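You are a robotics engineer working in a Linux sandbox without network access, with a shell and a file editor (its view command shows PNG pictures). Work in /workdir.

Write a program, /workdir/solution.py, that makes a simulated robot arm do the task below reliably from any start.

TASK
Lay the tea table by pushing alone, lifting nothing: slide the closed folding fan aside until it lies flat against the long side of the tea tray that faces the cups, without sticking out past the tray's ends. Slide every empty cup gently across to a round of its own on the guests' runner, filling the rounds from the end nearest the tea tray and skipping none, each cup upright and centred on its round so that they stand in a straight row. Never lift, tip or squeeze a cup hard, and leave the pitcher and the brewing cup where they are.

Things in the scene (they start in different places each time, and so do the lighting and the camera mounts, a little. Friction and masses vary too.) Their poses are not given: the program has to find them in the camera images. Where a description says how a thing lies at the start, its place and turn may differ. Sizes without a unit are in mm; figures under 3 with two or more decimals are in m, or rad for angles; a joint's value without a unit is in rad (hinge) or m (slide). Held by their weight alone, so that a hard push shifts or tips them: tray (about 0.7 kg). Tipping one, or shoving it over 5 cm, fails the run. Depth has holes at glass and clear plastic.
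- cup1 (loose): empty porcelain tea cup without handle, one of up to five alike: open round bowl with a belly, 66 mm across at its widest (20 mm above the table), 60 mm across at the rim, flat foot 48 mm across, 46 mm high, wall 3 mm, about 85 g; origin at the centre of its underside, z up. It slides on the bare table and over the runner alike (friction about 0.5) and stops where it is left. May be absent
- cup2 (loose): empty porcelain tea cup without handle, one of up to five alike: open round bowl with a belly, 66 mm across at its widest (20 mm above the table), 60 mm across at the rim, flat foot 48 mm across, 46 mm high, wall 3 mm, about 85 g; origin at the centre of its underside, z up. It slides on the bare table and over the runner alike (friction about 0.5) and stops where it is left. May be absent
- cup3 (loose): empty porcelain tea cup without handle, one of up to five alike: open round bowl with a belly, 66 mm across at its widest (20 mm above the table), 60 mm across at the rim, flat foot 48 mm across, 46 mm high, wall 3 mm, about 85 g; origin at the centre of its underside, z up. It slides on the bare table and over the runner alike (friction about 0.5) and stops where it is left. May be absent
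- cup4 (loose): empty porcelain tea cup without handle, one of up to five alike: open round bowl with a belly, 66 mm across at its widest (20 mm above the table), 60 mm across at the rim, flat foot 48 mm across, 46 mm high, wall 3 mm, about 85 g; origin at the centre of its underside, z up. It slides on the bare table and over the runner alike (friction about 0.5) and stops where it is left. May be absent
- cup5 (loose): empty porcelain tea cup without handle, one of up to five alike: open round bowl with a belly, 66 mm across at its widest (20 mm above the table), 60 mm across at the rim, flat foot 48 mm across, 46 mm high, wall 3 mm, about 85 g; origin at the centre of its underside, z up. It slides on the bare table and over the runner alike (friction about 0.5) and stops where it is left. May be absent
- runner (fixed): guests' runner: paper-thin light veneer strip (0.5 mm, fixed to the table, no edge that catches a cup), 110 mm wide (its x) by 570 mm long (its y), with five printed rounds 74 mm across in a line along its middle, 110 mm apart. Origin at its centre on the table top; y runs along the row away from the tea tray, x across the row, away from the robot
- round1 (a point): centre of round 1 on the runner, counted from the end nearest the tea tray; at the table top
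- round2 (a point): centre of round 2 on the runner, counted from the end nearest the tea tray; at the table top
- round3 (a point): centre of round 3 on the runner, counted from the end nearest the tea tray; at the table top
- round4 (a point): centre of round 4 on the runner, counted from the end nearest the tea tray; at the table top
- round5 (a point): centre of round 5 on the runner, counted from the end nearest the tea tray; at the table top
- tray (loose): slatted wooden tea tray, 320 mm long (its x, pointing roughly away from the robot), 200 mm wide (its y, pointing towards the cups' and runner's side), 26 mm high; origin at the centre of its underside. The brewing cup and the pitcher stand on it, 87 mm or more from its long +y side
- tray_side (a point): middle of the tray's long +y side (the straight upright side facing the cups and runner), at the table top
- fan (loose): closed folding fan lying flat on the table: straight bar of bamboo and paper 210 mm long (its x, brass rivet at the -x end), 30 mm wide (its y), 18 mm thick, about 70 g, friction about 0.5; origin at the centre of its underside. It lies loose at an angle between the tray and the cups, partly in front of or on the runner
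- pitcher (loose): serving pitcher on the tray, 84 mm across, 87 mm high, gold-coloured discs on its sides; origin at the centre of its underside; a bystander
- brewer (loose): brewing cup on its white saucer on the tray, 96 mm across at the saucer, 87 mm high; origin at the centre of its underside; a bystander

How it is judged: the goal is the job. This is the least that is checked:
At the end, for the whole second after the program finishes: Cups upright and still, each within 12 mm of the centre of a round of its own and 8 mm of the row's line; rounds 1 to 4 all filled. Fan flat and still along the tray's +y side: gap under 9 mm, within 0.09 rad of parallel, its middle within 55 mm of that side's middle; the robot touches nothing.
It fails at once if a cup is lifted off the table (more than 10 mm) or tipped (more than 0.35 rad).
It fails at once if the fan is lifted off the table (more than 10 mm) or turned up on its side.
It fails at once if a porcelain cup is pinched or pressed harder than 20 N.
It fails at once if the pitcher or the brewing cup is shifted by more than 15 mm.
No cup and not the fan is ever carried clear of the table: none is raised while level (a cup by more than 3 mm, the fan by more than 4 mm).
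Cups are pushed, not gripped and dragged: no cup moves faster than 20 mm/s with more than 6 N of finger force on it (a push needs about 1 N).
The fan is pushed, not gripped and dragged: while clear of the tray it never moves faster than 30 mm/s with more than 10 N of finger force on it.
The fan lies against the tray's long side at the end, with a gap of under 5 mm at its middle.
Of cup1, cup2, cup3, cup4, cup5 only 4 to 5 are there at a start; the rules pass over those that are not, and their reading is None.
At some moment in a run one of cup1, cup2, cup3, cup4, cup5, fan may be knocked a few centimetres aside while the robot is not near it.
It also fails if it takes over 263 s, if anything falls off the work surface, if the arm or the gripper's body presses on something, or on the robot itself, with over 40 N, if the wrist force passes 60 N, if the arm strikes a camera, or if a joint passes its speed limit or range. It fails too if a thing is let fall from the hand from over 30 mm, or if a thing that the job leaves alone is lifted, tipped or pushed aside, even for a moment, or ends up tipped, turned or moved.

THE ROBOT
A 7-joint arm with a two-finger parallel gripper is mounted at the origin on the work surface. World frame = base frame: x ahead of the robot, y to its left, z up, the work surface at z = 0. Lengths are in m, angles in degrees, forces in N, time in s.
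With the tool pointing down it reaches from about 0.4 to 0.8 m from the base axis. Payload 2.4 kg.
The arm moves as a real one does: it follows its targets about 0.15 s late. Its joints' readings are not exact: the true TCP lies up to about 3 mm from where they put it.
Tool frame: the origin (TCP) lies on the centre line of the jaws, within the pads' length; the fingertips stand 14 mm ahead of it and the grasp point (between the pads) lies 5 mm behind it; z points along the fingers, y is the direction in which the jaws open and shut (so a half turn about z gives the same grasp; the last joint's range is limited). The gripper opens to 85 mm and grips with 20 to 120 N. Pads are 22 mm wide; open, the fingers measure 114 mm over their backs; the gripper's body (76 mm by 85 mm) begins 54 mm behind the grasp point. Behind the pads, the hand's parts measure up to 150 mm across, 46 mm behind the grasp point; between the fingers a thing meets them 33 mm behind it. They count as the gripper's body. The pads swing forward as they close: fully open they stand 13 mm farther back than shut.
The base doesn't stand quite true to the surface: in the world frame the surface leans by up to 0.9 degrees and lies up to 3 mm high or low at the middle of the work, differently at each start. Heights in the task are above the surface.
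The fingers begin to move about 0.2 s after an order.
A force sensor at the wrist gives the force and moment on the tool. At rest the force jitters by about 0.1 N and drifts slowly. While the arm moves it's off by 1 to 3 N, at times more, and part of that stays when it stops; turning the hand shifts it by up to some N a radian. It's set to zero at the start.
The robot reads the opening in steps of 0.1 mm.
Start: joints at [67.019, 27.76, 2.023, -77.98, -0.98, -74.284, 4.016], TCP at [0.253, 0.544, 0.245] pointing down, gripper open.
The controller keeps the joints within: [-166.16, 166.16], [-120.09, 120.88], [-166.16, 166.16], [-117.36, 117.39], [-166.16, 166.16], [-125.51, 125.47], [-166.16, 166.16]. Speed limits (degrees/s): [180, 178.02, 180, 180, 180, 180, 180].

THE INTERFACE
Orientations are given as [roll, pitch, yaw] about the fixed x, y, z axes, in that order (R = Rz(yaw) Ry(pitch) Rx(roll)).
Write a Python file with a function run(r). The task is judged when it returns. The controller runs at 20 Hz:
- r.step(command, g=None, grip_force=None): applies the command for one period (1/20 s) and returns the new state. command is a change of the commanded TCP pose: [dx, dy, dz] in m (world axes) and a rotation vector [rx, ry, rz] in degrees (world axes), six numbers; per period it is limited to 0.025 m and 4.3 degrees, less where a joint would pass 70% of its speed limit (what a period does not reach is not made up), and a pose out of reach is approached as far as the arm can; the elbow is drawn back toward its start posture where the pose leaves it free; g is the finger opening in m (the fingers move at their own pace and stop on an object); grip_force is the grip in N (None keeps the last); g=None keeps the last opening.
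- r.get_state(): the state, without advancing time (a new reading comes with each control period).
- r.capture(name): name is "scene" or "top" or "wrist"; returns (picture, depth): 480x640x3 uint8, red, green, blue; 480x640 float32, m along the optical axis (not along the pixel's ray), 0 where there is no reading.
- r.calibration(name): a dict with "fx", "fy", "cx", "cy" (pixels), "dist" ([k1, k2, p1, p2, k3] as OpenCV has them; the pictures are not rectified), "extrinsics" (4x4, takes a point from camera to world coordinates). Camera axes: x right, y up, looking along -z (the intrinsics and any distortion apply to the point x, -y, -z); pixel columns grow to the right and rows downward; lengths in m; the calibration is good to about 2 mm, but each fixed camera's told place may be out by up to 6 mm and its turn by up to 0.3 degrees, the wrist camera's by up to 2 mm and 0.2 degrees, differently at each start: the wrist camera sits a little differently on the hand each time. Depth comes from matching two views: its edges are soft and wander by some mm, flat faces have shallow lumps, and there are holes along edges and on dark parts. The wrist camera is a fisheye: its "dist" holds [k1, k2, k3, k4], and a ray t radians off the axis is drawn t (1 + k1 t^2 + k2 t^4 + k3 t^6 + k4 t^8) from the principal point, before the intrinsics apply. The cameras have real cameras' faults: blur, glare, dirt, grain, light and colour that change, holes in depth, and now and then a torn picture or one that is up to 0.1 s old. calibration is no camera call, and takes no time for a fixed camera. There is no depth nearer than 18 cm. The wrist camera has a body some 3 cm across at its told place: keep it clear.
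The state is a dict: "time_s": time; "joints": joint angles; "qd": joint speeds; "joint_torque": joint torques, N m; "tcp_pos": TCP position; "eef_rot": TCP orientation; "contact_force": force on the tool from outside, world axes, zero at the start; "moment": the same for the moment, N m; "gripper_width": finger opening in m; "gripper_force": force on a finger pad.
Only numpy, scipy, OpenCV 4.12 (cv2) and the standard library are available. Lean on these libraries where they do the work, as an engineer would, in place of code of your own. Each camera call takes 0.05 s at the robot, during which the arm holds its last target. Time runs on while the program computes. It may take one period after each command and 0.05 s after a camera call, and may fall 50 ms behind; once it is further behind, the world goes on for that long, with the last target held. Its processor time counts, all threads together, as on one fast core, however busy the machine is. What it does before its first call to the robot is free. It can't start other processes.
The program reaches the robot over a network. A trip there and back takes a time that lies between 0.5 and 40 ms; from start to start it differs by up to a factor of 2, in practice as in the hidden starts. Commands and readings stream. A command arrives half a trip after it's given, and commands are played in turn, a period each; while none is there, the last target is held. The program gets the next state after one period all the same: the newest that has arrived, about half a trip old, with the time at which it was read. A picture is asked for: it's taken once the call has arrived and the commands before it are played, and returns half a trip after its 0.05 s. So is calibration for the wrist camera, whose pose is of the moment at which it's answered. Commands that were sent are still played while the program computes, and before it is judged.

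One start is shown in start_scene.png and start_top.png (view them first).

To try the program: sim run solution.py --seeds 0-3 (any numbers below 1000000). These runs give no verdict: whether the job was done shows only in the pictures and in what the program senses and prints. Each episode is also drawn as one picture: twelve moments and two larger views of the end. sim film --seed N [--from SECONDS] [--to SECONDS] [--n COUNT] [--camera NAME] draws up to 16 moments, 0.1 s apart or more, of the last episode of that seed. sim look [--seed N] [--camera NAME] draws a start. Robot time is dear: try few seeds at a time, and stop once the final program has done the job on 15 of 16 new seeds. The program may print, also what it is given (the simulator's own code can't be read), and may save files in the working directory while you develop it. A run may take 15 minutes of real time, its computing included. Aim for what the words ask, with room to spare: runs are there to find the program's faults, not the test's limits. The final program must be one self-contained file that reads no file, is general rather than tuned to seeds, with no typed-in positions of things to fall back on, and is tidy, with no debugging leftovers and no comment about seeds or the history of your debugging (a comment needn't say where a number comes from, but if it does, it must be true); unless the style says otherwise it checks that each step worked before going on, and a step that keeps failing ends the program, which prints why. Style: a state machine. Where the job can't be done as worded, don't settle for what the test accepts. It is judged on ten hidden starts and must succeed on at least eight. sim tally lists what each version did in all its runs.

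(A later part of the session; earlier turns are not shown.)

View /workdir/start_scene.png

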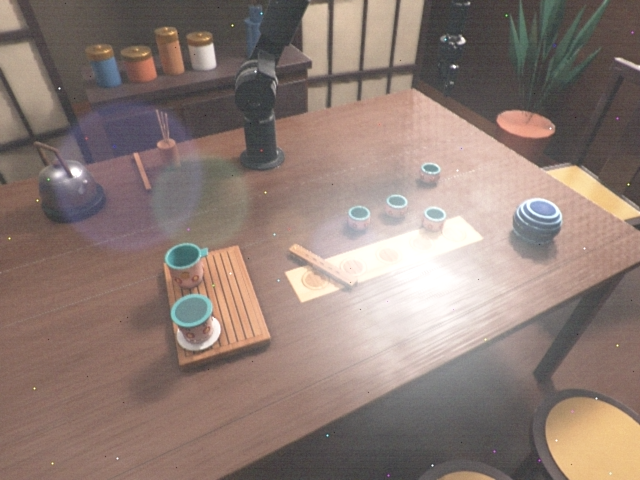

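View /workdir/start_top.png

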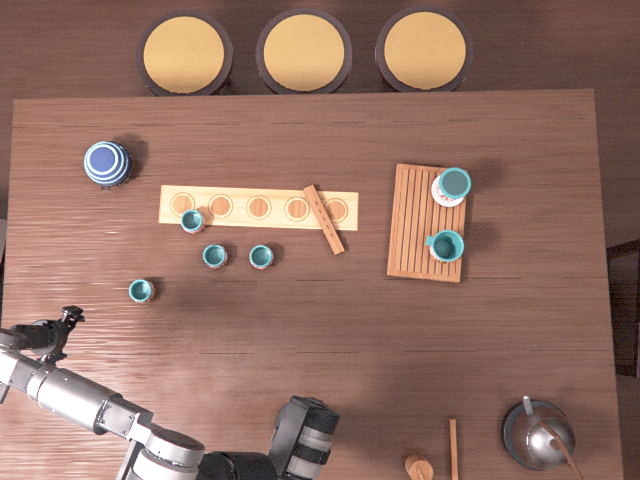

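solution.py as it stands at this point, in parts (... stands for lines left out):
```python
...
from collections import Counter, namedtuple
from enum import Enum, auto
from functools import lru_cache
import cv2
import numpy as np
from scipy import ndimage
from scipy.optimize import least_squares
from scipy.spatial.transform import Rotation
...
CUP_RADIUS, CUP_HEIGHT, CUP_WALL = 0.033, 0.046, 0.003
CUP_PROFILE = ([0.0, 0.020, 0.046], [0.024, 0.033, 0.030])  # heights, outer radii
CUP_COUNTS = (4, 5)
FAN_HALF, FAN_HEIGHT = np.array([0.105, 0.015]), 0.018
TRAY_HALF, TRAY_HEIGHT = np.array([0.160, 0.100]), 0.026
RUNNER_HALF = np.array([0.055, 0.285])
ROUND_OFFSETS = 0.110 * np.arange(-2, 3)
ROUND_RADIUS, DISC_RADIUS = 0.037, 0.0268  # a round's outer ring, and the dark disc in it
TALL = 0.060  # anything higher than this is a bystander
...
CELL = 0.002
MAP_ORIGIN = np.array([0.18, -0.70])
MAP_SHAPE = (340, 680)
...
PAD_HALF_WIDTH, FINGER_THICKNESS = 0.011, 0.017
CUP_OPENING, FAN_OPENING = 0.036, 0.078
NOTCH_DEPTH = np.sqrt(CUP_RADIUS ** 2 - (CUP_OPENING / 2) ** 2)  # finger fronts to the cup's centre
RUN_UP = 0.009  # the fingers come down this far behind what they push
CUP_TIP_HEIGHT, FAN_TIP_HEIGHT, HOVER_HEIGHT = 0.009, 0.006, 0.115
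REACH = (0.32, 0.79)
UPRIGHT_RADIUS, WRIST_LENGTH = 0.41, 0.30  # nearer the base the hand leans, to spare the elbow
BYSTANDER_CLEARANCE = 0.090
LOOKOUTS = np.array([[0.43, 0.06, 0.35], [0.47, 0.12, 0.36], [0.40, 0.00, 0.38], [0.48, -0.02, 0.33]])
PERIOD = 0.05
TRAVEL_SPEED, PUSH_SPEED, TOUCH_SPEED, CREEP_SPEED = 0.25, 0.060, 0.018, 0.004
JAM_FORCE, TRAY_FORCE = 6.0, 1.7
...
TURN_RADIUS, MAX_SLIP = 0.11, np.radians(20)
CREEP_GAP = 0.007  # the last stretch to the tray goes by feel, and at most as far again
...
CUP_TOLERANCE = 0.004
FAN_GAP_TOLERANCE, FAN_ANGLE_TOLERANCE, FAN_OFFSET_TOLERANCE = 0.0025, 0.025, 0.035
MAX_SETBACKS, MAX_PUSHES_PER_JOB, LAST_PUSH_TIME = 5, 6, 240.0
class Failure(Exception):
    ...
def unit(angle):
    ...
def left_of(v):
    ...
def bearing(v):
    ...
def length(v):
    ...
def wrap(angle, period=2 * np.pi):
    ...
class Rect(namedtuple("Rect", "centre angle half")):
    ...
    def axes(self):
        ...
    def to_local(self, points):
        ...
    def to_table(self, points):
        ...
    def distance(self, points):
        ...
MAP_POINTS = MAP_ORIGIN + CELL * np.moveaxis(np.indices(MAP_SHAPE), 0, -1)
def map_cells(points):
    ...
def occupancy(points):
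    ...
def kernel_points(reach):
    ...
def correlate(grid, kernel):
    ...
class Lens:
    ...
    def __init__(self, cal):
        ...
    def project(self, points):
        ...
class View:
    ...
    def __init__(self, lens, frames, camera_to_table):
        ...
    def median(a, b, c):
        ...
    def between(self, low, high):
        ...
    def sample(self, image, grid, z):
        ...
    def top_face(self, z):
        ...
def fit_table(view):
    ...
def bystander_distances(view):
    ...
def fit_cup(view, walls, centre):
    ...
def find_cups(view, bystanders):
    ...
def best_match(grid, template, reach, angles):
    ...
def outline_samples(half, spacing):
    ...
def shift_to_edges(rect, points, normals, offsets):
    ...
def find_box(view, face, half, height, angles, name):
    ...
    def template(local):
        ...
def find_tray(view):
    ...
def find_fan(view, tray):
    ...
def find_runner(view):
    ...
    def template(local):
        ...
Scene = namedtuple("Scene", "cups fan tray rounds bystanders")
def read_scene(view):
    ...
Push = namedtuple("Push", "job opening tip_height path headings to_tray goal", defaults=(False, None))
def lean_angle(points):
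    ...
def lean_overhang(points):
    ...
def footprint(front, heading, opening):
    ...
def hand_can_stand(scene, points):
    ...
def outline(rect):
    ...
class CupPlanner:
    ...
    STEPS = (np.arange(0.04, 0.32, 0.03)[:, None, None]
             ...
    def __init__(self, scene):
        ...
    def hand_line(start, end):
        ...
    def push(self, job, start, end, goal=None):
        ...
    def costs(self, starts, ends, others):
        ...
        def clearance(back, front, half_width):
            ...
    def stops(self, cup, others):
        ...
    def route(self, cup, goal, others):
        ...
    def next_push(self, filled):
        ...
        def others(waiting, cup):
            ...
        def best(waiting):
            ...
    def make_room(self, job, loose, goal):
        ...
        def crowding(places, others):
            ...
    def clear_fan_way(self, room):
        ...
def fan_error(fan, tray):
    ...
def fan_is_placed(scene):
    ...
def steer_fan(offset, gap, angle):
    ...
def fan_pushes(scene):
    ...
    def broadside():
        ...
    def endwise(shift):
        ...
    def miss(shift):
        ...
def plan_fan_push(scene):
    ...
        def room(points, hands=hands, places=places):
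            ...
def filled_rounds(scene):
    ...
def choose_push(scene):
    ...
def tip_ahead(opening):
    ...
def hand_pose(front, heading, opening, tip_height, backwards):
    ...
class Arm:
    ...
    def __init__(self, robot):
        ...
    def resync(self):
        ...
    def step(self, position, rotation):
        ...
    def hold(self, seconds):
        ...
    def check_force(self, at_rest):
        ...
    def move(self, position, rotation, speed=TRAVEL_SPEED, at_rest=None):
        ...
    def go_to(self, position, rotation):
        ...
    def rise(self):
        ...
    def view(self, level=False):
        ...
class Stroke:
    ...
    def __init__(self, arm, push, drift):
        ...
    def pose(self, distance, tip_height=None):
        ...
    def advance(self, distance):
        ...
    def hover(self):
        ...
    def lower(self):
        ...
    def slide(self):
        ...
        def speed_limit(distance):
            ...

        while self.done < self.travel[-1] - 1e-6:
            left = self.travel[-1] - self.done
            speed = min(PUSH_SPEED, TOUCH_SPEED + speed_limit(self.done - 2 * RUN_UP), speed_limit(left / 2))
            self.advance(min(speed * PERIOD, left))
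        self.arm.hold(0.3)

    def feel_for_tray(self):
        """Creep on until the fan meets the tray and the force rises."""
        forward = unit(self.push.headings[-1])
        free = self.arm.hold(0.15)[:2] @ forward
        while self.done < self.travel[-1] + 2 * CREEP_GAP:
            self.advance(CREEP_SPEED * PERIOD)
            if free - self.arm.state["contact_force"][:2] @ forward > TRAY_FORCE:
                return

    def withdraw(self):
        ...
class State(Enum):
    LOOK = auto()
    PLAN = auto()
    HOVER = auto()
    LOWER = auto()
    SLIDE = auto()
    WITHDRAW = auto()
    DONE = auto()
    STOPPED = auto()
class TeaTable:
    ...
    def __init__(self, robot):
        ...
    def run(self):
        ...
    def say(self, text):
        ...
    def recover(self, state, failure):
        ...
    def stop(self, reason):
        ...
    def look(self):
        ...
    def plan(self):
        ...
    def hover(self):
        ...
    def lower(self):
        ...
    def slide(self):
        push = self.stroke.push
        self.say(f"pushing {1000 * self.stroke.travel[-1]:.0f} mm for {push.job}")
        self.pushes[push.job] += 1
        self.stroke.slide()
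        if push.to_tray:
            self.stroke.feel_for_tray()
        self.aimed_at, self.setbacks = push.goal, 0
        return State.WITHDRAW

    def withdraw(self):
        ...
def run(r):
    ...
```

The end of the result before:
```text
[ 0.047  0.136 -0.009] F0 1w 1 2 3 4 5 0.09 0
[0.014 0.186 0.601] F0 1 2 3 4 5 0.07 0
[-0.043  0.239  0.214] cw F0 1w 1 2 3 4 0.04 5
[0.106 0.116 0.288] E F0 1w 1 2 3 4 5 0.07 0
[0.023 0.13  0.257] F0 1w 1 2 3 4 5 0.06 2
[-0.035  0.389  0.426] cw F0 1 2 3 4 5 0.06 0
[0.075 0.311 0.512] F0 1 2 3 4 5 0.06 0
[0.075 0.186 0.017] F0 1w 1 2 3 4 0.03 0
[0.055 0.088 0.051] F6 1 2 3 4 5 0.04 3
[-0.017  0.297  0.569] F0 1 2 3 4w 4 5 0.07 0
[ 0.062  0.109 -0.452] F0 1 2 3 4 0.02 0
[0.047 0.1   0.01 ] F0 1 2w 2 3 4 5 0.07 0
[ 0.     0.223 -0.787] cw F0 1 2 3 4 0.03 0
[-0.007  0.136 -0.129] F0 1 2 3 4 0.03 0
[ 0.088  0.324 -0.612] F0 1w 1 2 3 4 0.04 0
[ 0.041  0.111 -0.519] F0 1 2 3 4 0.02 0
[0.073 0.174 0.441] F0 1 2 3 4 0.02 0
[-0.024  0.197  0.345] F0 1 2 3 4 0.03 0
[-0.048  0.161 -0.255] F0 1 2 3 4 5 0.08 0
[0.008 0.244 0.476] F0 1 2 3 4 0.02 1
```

```bash
cd /workdir; mkdir -p logs; cat > p_dev.py <<'E'

import pickle, os
def run(r):
    cv2.setNumThreads(1)
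    L={'steps':[],'scenes':[],'hover':[],'fail':[]}
    class R:
        def __getattr__(s,k): return getattr(r,k)
        def step(s,*a):
            st=r.step(*a); L['steps'].append((st,cur[0])); return st
    cur=['']
    T=TeaTable(R())
    ov=Arm.view; last=[None]
    def view(s,level=False):
        last[0]=v=ov(s,level)
        if not level and cur[0]=='hover':
            p=T.stroke.push; ld=footprint(p.path[0],p.headings[0],p.opening); ra=v.between(.014,TALL)
            n=int(np.sum(ld.distance(ra[:,:2])<-.001)); tb=int(np.sum(ld.distance(v.between(-.01,.01)[:,:2])<-.001))
            print('      hover pts',n,'table',tb,'lean',np.degrees(lean_angle(p.path[0])).round(),'hdg',np.degrees(p.headings[0]).round(),'table z',np.round(1000*np.median(v.between(-.006,.006)[:,2]),1))
        return v
    Arm.view=view
    def hook(cls,name,after=None):
        f=getattr(cls,name)
        def g(s,*a):
            cur[0]=name; n=len(L['steps'])
            try: o=f(s,*a)
            except Failure:
                if name=='look': L['fail'].append((last[0].picture,last[0].heights,last[0].rotation,last[0].origin))
                raise
            if after: after(s,n)
            return o
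        setattr(cls,name,g)
    def al(s,n):
        sc=s.scene; msg=''
        if L['scenes']:
            pr=L['scenes'][-1]; d=length(sc.cups[:,None]-pr.cups).min(1)
            msg='moved %s fan %.0f tray %.1f rounds %.1f'%(np.round(1000*d[d>.0015]),1000*length(sc.fan.centre-pr.fan.centre),1000*length(sc.tray.centre-pr.tray.centre),1000*length(sc.rounds-pr.rounds).max())
            if s.stroke is not None and s.stroke.push.goal is not None: msg+=' miss %s'%np.round(1000*min(sc.cups-s.stroke.push.goal,key=length),1)
        print('      look',np.round(1000*np.array(fan_error(sc.fan,sc.tray)),1),msg)
        L['scenes'].append(sc._replace(bystanders=None))
    def af(s,n):
        F=np.array([x[0]['contact_force'] for x in L['steps'][n:]]); print('      %s maxF %.1f'%(cur[0],length(F-s.at_rest).max()), 'past nominal %.1f'%(1000*(s.done-s.travel[-1]-CREEP_GAP)) if cur[0]!='slide' else '', np.round(-(F-F[0])[-10:,:2]@unit(s.push.headings[-1]),1) if cur[0]!='slide' else '')
    hook(TeaTable,'look',al)
    for n in ('hover','lower','withdraw'): hook(Stroke,n)
    hook(Stroke,'slide',af); hook(Stroke,'feel_for_tray',af)
    T.run()
    cur[0]='end'; sc=T.scene; a=T.arm; crops=[]
    if sc is not None and a.state['time_s']<235:
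        g=kernel_points(.48)/4
        for p,z in [(sc.tray.to_table([0,.105]),(.018,))]+[(q,(0,.046)) for q in sc.rounds[:len(sc.cups)]]:
            a.go_to(np.r_[p-[.08,-.0036],.16],Rotation.from_euler('x',np.pi)); v=a.view()
            ims=[v.sample(v.picture,p+g,zz) for zz in z]
            crops.append((ims,v.origin))
    L['crops']=crops
    L['scenes']=[(s.cups,tuple(s.fan),tuple(s.tray),s.rounds) for s in L['scenes']]
    name='logs/%d.pkl'%(abs(L['scenes'][0][0].sum()*1e4) if L['scenes'] else 0); pickle.dump(L,open(name,'wb')); print(name)
E
cat > mk.sh <<'E'
cat p_head.py p_see.py p_plan.py p_act.py > solution.py; cat solution.py p_dev.py > dev.py
E
sh mk.sh; time sim run dev.py --seeds 10-11
```

```text
seed 10: ran (138.25 s, 6.58 s of it while the program computed)
  peaks (forces smoothed over 0.04 s; joint_speed as a share of its limit): {'wrist_N': 7.88, 'joint_speed': 0.52}
  printed:
          look [ 74.9 310.8 513.5] 
          hover pts 0 table 2167 lean 0.0 hdg -56.0 table z -1.0
    [  7.1 s] pushing 323 mm for fan
          slide maxF 1.6  
          feel_for_tray maxF 2.3 past nominal 1.8 [-0.  -0.1 -0.  -0.  -0.1 -0.1  0.1  0.6  1.   1.9]
          look [-0.5 -4.3 26.1] moved [46.] fan 321 tray 2.8 rounds 0.4
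          hover pts 0 table 2186 lean 0.0 hdg -85.0 table z -0.2
    [ 25.3 s] pushing 9 mm for fan
          slide maxF 4.8  
    [ 26.4 s] SLIDE failed: the hand met resistance
          look [ 0.1 -3.7 18.5] moved [] fan 0 tray 1.1 rounds 0.1
          hover pts 0 table 1060 lean 0.0 hdg -65.0 table z -0.7
    [ 34.7 s] pushing 268 mm for round 1
          slide maxF 1.4  
          look [ 0.4 -3.7 29.8] moved [256.] fan 1 tray 0.3 rounds 0.2 miss [-1.7  2. ]
          hover pts 0 table 2176 lean 0.0 hdg -84.0 table z -0.4
    [ 49.0 s] pushing 9 mm for fan
    [ 49.7 s] SLIDE failed: the hand met resistance
          look [ 0.3 -3.5 21.9] moved [] fan 1 tray 0.6 rounds 0.1
          hover pts 0 table 1100 lean 0.0 hdg -59.0 table z -0.8
    [ 57.7 s] pushing 289 mm for round 2
          slide maxF 1.2  
          look [ 0.3 -3.7 21.4] moved [109.] fan 0 tray 0.1 rounds 0.1 miss [-0.6  0.6]
          hover pts 0 table 1036 lean 0.0 hdg -61.0 table z -0.7
    [ 71.9 s] pushing 340 mm for round 3
          slide maxF 1.5  
          look [-0.6 -3.3 25.3] moved [110.] fan 0 tray 0.6 rounds 0.2 miss [-0.9  0.2]
          hover pts 0 table 2219 lean 0.0 hdg -85.0 table z -0.5
    [ 87.5 s] pushing 9 mm for fan
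    [ 88.1 s] SLIDE failed: the hand met resistance
          look [-0.1 -4.4 20.1] moved [] fan 1 tray 0.6 rounds 0.2
          hover pts 2 table 1032 lean 0.0 hdg -34.0 table z -0.8
    [ 96.3 s] pushing 349 mm for round 4
          slide maxF 1.0  
          look [ 1.  -3.7 23.2] moved [110.] fan 0 tray 0.6 rounds 0.4 miss [-0.8  0.7]
          hover pts 1 table 1044 lean 0.0 hdg -67.0 table z -0.5
    [111.4 s] pushing 177 mm for round 5
          slide maxF 1.0  
          look [-0.5 -4.7 31.5] moved [108.] fan 0 tray 0.8 rounds 0.4 miss [ 0.2 -1.8]
          hover pts 0 table 2176 lean 0.0 hdg -84.0 table z -0.7
    [124.2 s] pushing 9 mm for fan
    [124.9 s] SLIDE failed: the hand met resistance
          look [ 1.7 -2.8 17.3] moved [] fan 0 tray 1.9 rounds 0.2
    [128.4 s] done: cups [2.1 0.6 1.  0.9 2.5] mm off their rounds; fan gap -2.8 mm, 2 mm off the tray's middle, 0.017 rad off parallel
    logs/33033.pkl
seed 11: ran (94.67 s, 4.99 s of it while the program computed)
  peaks (forces smoothed over 0.04 s; joint_speed as a share of its limit): {'wrist_N': 3.7, 'joint_speed': 0.54}
  printed:
          look [ 76.4 185.1  17.8] 
          hover pts 0 table 2158 lean 0.0 hdg -94.0 table z -1.0
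    [  7.9 s] pushing 205 mm for fan
          slide maxF 1.4  
          feel_for_tray maxF 3.2 past nominal -3.2 [-0.2 -0.2 -0.1 -0.1 -0.2 -0.1  0.   1.1  1.5  2.3]
          look [ 3.1 -2.2 14.5] moved [] fan 201 tray 0.4 rounds 0.5
          hover pts 3 table 1002 lean 0.0 hdg -30.0 table z 0.4
    [ 22.3 s] pushing 109 mm for round 1
          slide maxF 1.1  
          look [ 2.8 -2.4 18.9] moved [141.] fan 1 tray 0.8 rounds 0.8
          hover pts 7 table 847 lean 0.0 hdg -77.0 table z -0.2
    [ 33.6 s] pushing 301 mm for round 1
          slide maxF 1.2  
          look [ 3.1 -2.5 20.7] moved [294.] fan 1 tray 0.2 rounds 0.2 miss [-2.  -2.5]
          hover pts 7 table 862 lean 0.0 hdg -67.0 table z 0.6
    [ 48.7 s] pushing 410 mm for round 2
          slide maxF 1.4  
          look [ 2.6 -2.2 19.9] moved [112.] fan 0 tray 0.2 rounds 0.1 miss [-2.2 -0.7]
          hover pts 0 table 1308 lean 0.0 hdg -117.0 table z 0.7
    [ 64.9 s] pushing 139 mm for round 3
          slide maxF 1.5  
          look [ 2.7 -1.9 15.4] moved [111.] fan 0 tray 0.6 rounds 0.8 miss [ 0.6 -0. ]
          hover pts 4 table 850 lean 0.0 hdg -77.0 table z 1.1
    [ 77.2 s] pushing 247 mm for round 4
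          slide maxF 1.0  
          look [ 3.3 -2.3 16.4] moved [110.] fan 1 tray 0.5 rounds 0.6 miss [0.8 0. ]
    [ 86.2 s] done: cups [3.5 2.5 0.7 1.2] mm off their rounds; fan gap -2.3 mm, 3 mm off the tray's middle, 0.016 rad off parallel
    logs/27284.pkl
seed 10 drawn, picture: /workdir/pics/film_32_10.png
seed 11 drawn, picture: /workdir/pics/film_32_11.png
2 run

real	2m57.169s
user	0m0.027s
sys	0m0.004s
```

```bash
cd /workdir; cat > ev.py <<'E'
import pickle,sys
from solution import *
rows=[]
for f in sys.argv[1:]:
    L=pickle.load(open(f,'rb')); row=[]
    if not L['crops']: continue
    row.append(cv2.resize(L['crops'][0][0][0][::-1,::-1,::-1][:,160:-160],None,fx=.6,fy=.6,interpolation=cv2.INTER_AREA))
    for ims,o in L['crops'][1:]:
        im=ims[0][::-1,::-1,::-1][96:-96,96:-96]; row.append(im)
    while len(row)<6: row.append(row[-1]*0)
    rows.append(np.hstack([x[:289] for x in row]))
    print(f)
    for c,fa,t,r in L['scenes'][:4]: print('  tray',(t[0]*1000).round(1),round(t[1]*1000,1),'fan',(fa[0]*1000).round(1),round(fa[1]*1000,1))
cv2.imwrite('a.png',np.vstack(rows))
E
python3 ev.py logs/*
```

View /workdir/a.png

View /workdir/pics/film_32_10.png

```text
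logs/27284.pkl
  tray [ 363.1 -364.7] -92.3 fan [466.9 -73. ] -74.5
  tray [ 363.2 -364.4] -91.9 fan [ 376.6 -252.3] -77.3
  tray [ 363.5 -363.6] -88.9 fan [ 376.3 -251.7] -70.0
  tray [ 363.7 -363.6] -89.9 fan [ 376.8 -251.8] -69.2
logs/33033.pkl
  tray [ 486.5 -499.6] 81.7 fan [526.4 -69.1] 595.2
  tray [ 486.2 -496.8] 67.0 fan [ 478.4 -386.4] 93.1
  tray [ 486.4 -497.8] 75.2 fan [ 478.1 -386.8] 93.8
  tray [ 486.1 -497.7] 68.0 fan [ 478.9 -386.6] 97.8
```

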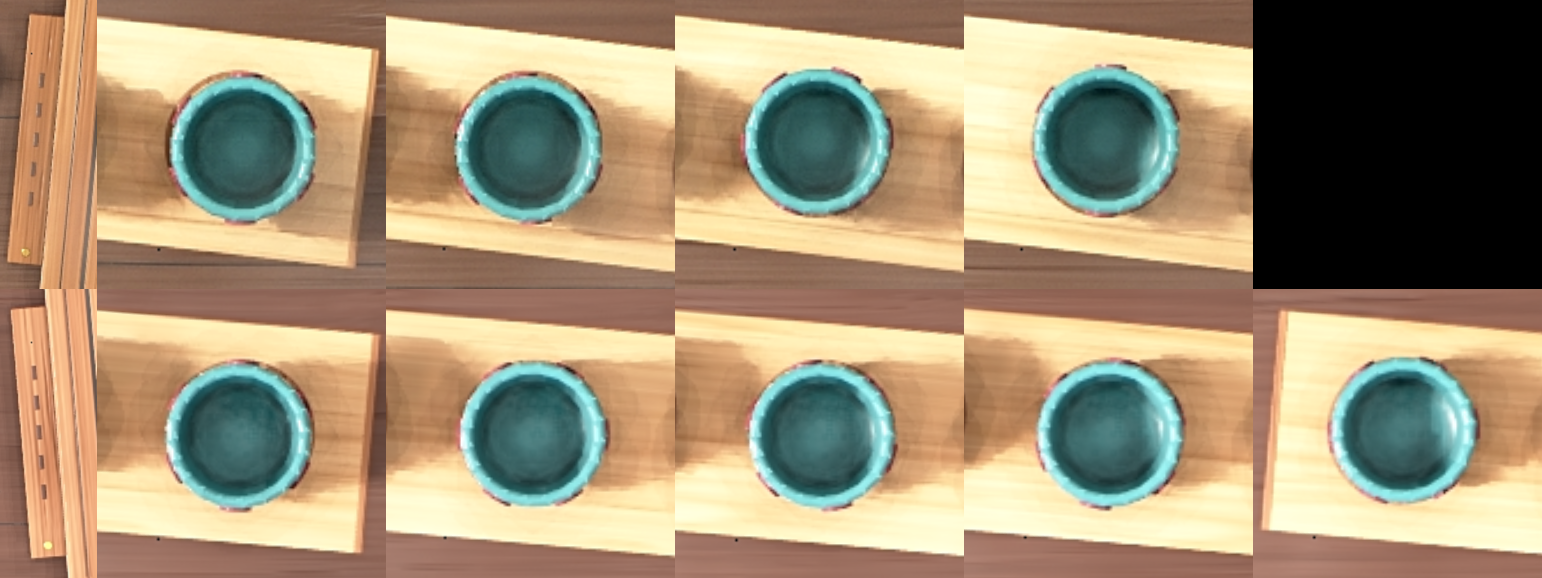

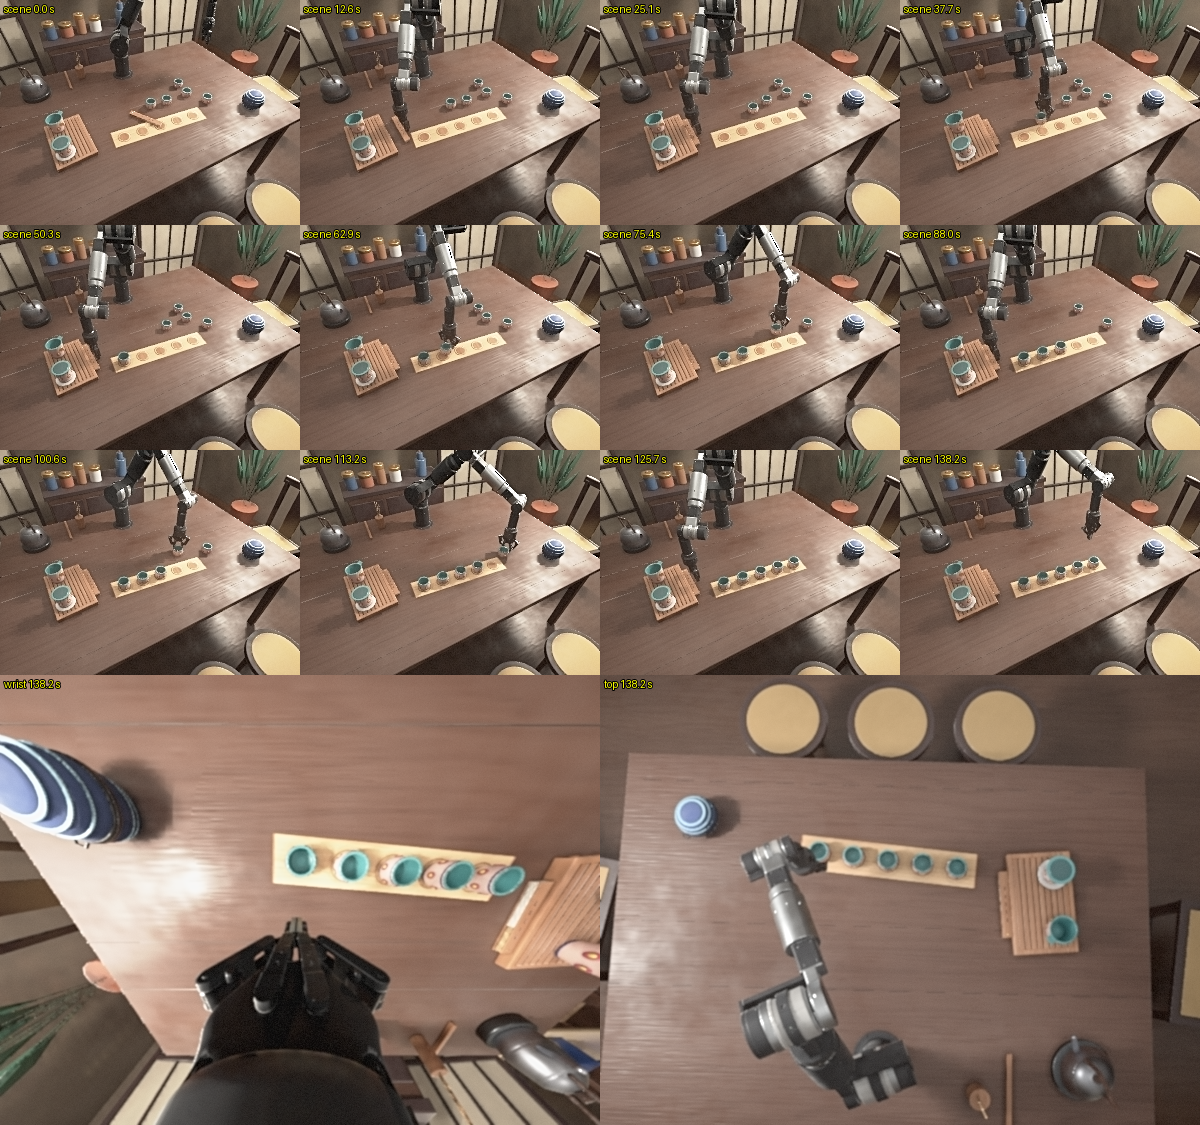

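```bash
cd /workdir; cat > t2.py <<'E'
import pickle,glob
from solution import *
data=[pickle.load(open(f,'rb')) for f in sorted(glob.glob('d3/*'))]
lens=Lens(data[0][1]); np.set_printoptions(linewidth=200,precision=1,suppress=True)
crops=[]
for fr,cal in data[:10]:
    E=cal['extrinsics']; v=View(lens,fr,fit_table(View(lens,fr,E))@E); t=find_tray(v); f=find_fan(v,t)
    for R,H in ((t,.026),(f,.018)):
        P=v.between(.3*H,.7*H); l=R.to_local(P[:,:2]); m=(abs(l[:,1]-R.half[1])<.008)&(abs(l[:,0])<R.half[0]-.005)
        b=np.digitize(l[m,0],np.linspace(-R.half[0],R.half[0],9)); print(H,np.array([1000*np.median(l[m,1][b==i]-R.half[1]) if (b==i).any() else np.nan for i in range(1,9)]),np.polyfit(P[m,2],l[m,1],1)[0].round(2))
    g=kernel_points(.34)/2; g=g[:,130:-130]
    for z in (0,.026):
        im=np.ascontiguousarray(v.sample(v.picture,t.to_table(g+[0,.1]),z)[...,::-1]); im[::4,40]=(0,255,0); crops.append(im)
cv2.imwrite('a.png',cv2.resize(np.hstack(crops[:12]),None,fx=2,fy=2,interpolation=0))
E
python3 t2.py
```

View /workdir/a.png

```text
0.026 [-0.6 -0.3 -0.1 -0.4 -0.7 -0.8  0.2 -0. ] 0.01
0.018 [-0.8 -0.5 -2.1  0.3  0.3 -1.3 -0.3 -0.5] 0.07
0.026 [-0.3 -0.1  0.3 -1.4 -0.6  0.1 -2.  -0.2] 0.04
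0.018 [-1.5 -1.7 -2.  -1.6 -0.8 -0.1 -0.3 -0.7] -0.02
0.026 [-0.1 -0.6  0.2 -0.3  0.2  0.1 -0.2 -1. ] 0.05
0.018 [-2.8 -3.  -1.4 -0.4 -0.5  0.1  0.  -1.7] -0.03
0.026 [-0.4 -0.5  0.1 -1.2 -0.7  0.1  0.1 -0.6] -0.01
0.018 [-1.4 -1.8 -1.5 -0.7 -0.5 -0.7 -0.8 -0.5] 0.03
0.026 [-0.8  0.5 -0.3 -0.2 -0.8 -0.3 -1.4  0. ] 0.0
0.018 [-0.4 -0.8 -1.  -1.  -0.3 -0.  -0.7 -0.6] -0.0
0.026 [-0.2 -1.4  0.7  0.1  0.2 -1.4 -1.  -0.6] 0.01
0.018 [-0.1 -0.5 -0.7  0.1 -0.3 -0.3 -0.1 -0.4] -0.11
0.026 [-1.7  0.1 -1.   0.2 -0.5 -2.3 -1.9 -0.8] 0.02
0.018 [-0.8 -0.9 -0.  -0.5 -0.  -0.3 -0.  -0.2] -0.05
0.026 [-1.   0.5  0.1 -0.5 -0.3 -0.2 -0.6 -0.5] -0.02
0.018 [-0.7 -1.5 -0.6 -0.7 -0.6 -0.6 -0.1 -0.6] 0.02
0.026 [-0.8 -0.7 -0.1 -0.6 -0.1  0.2 -0.6 -0.5] 0.03
0.018 [-1.5 -1.7 -1.   0.1 -0.5 -0.8 -0.8 -0.1] 0.08
0.026 [-0.1  0.4 -0.4 -0.7 -0.4 -0.9  0.5  0.7] -0.0
0.018 [-1.3 -0.4 -0.5  0.   0.5 -0.5 -0.7 -0.2] -0.01
```

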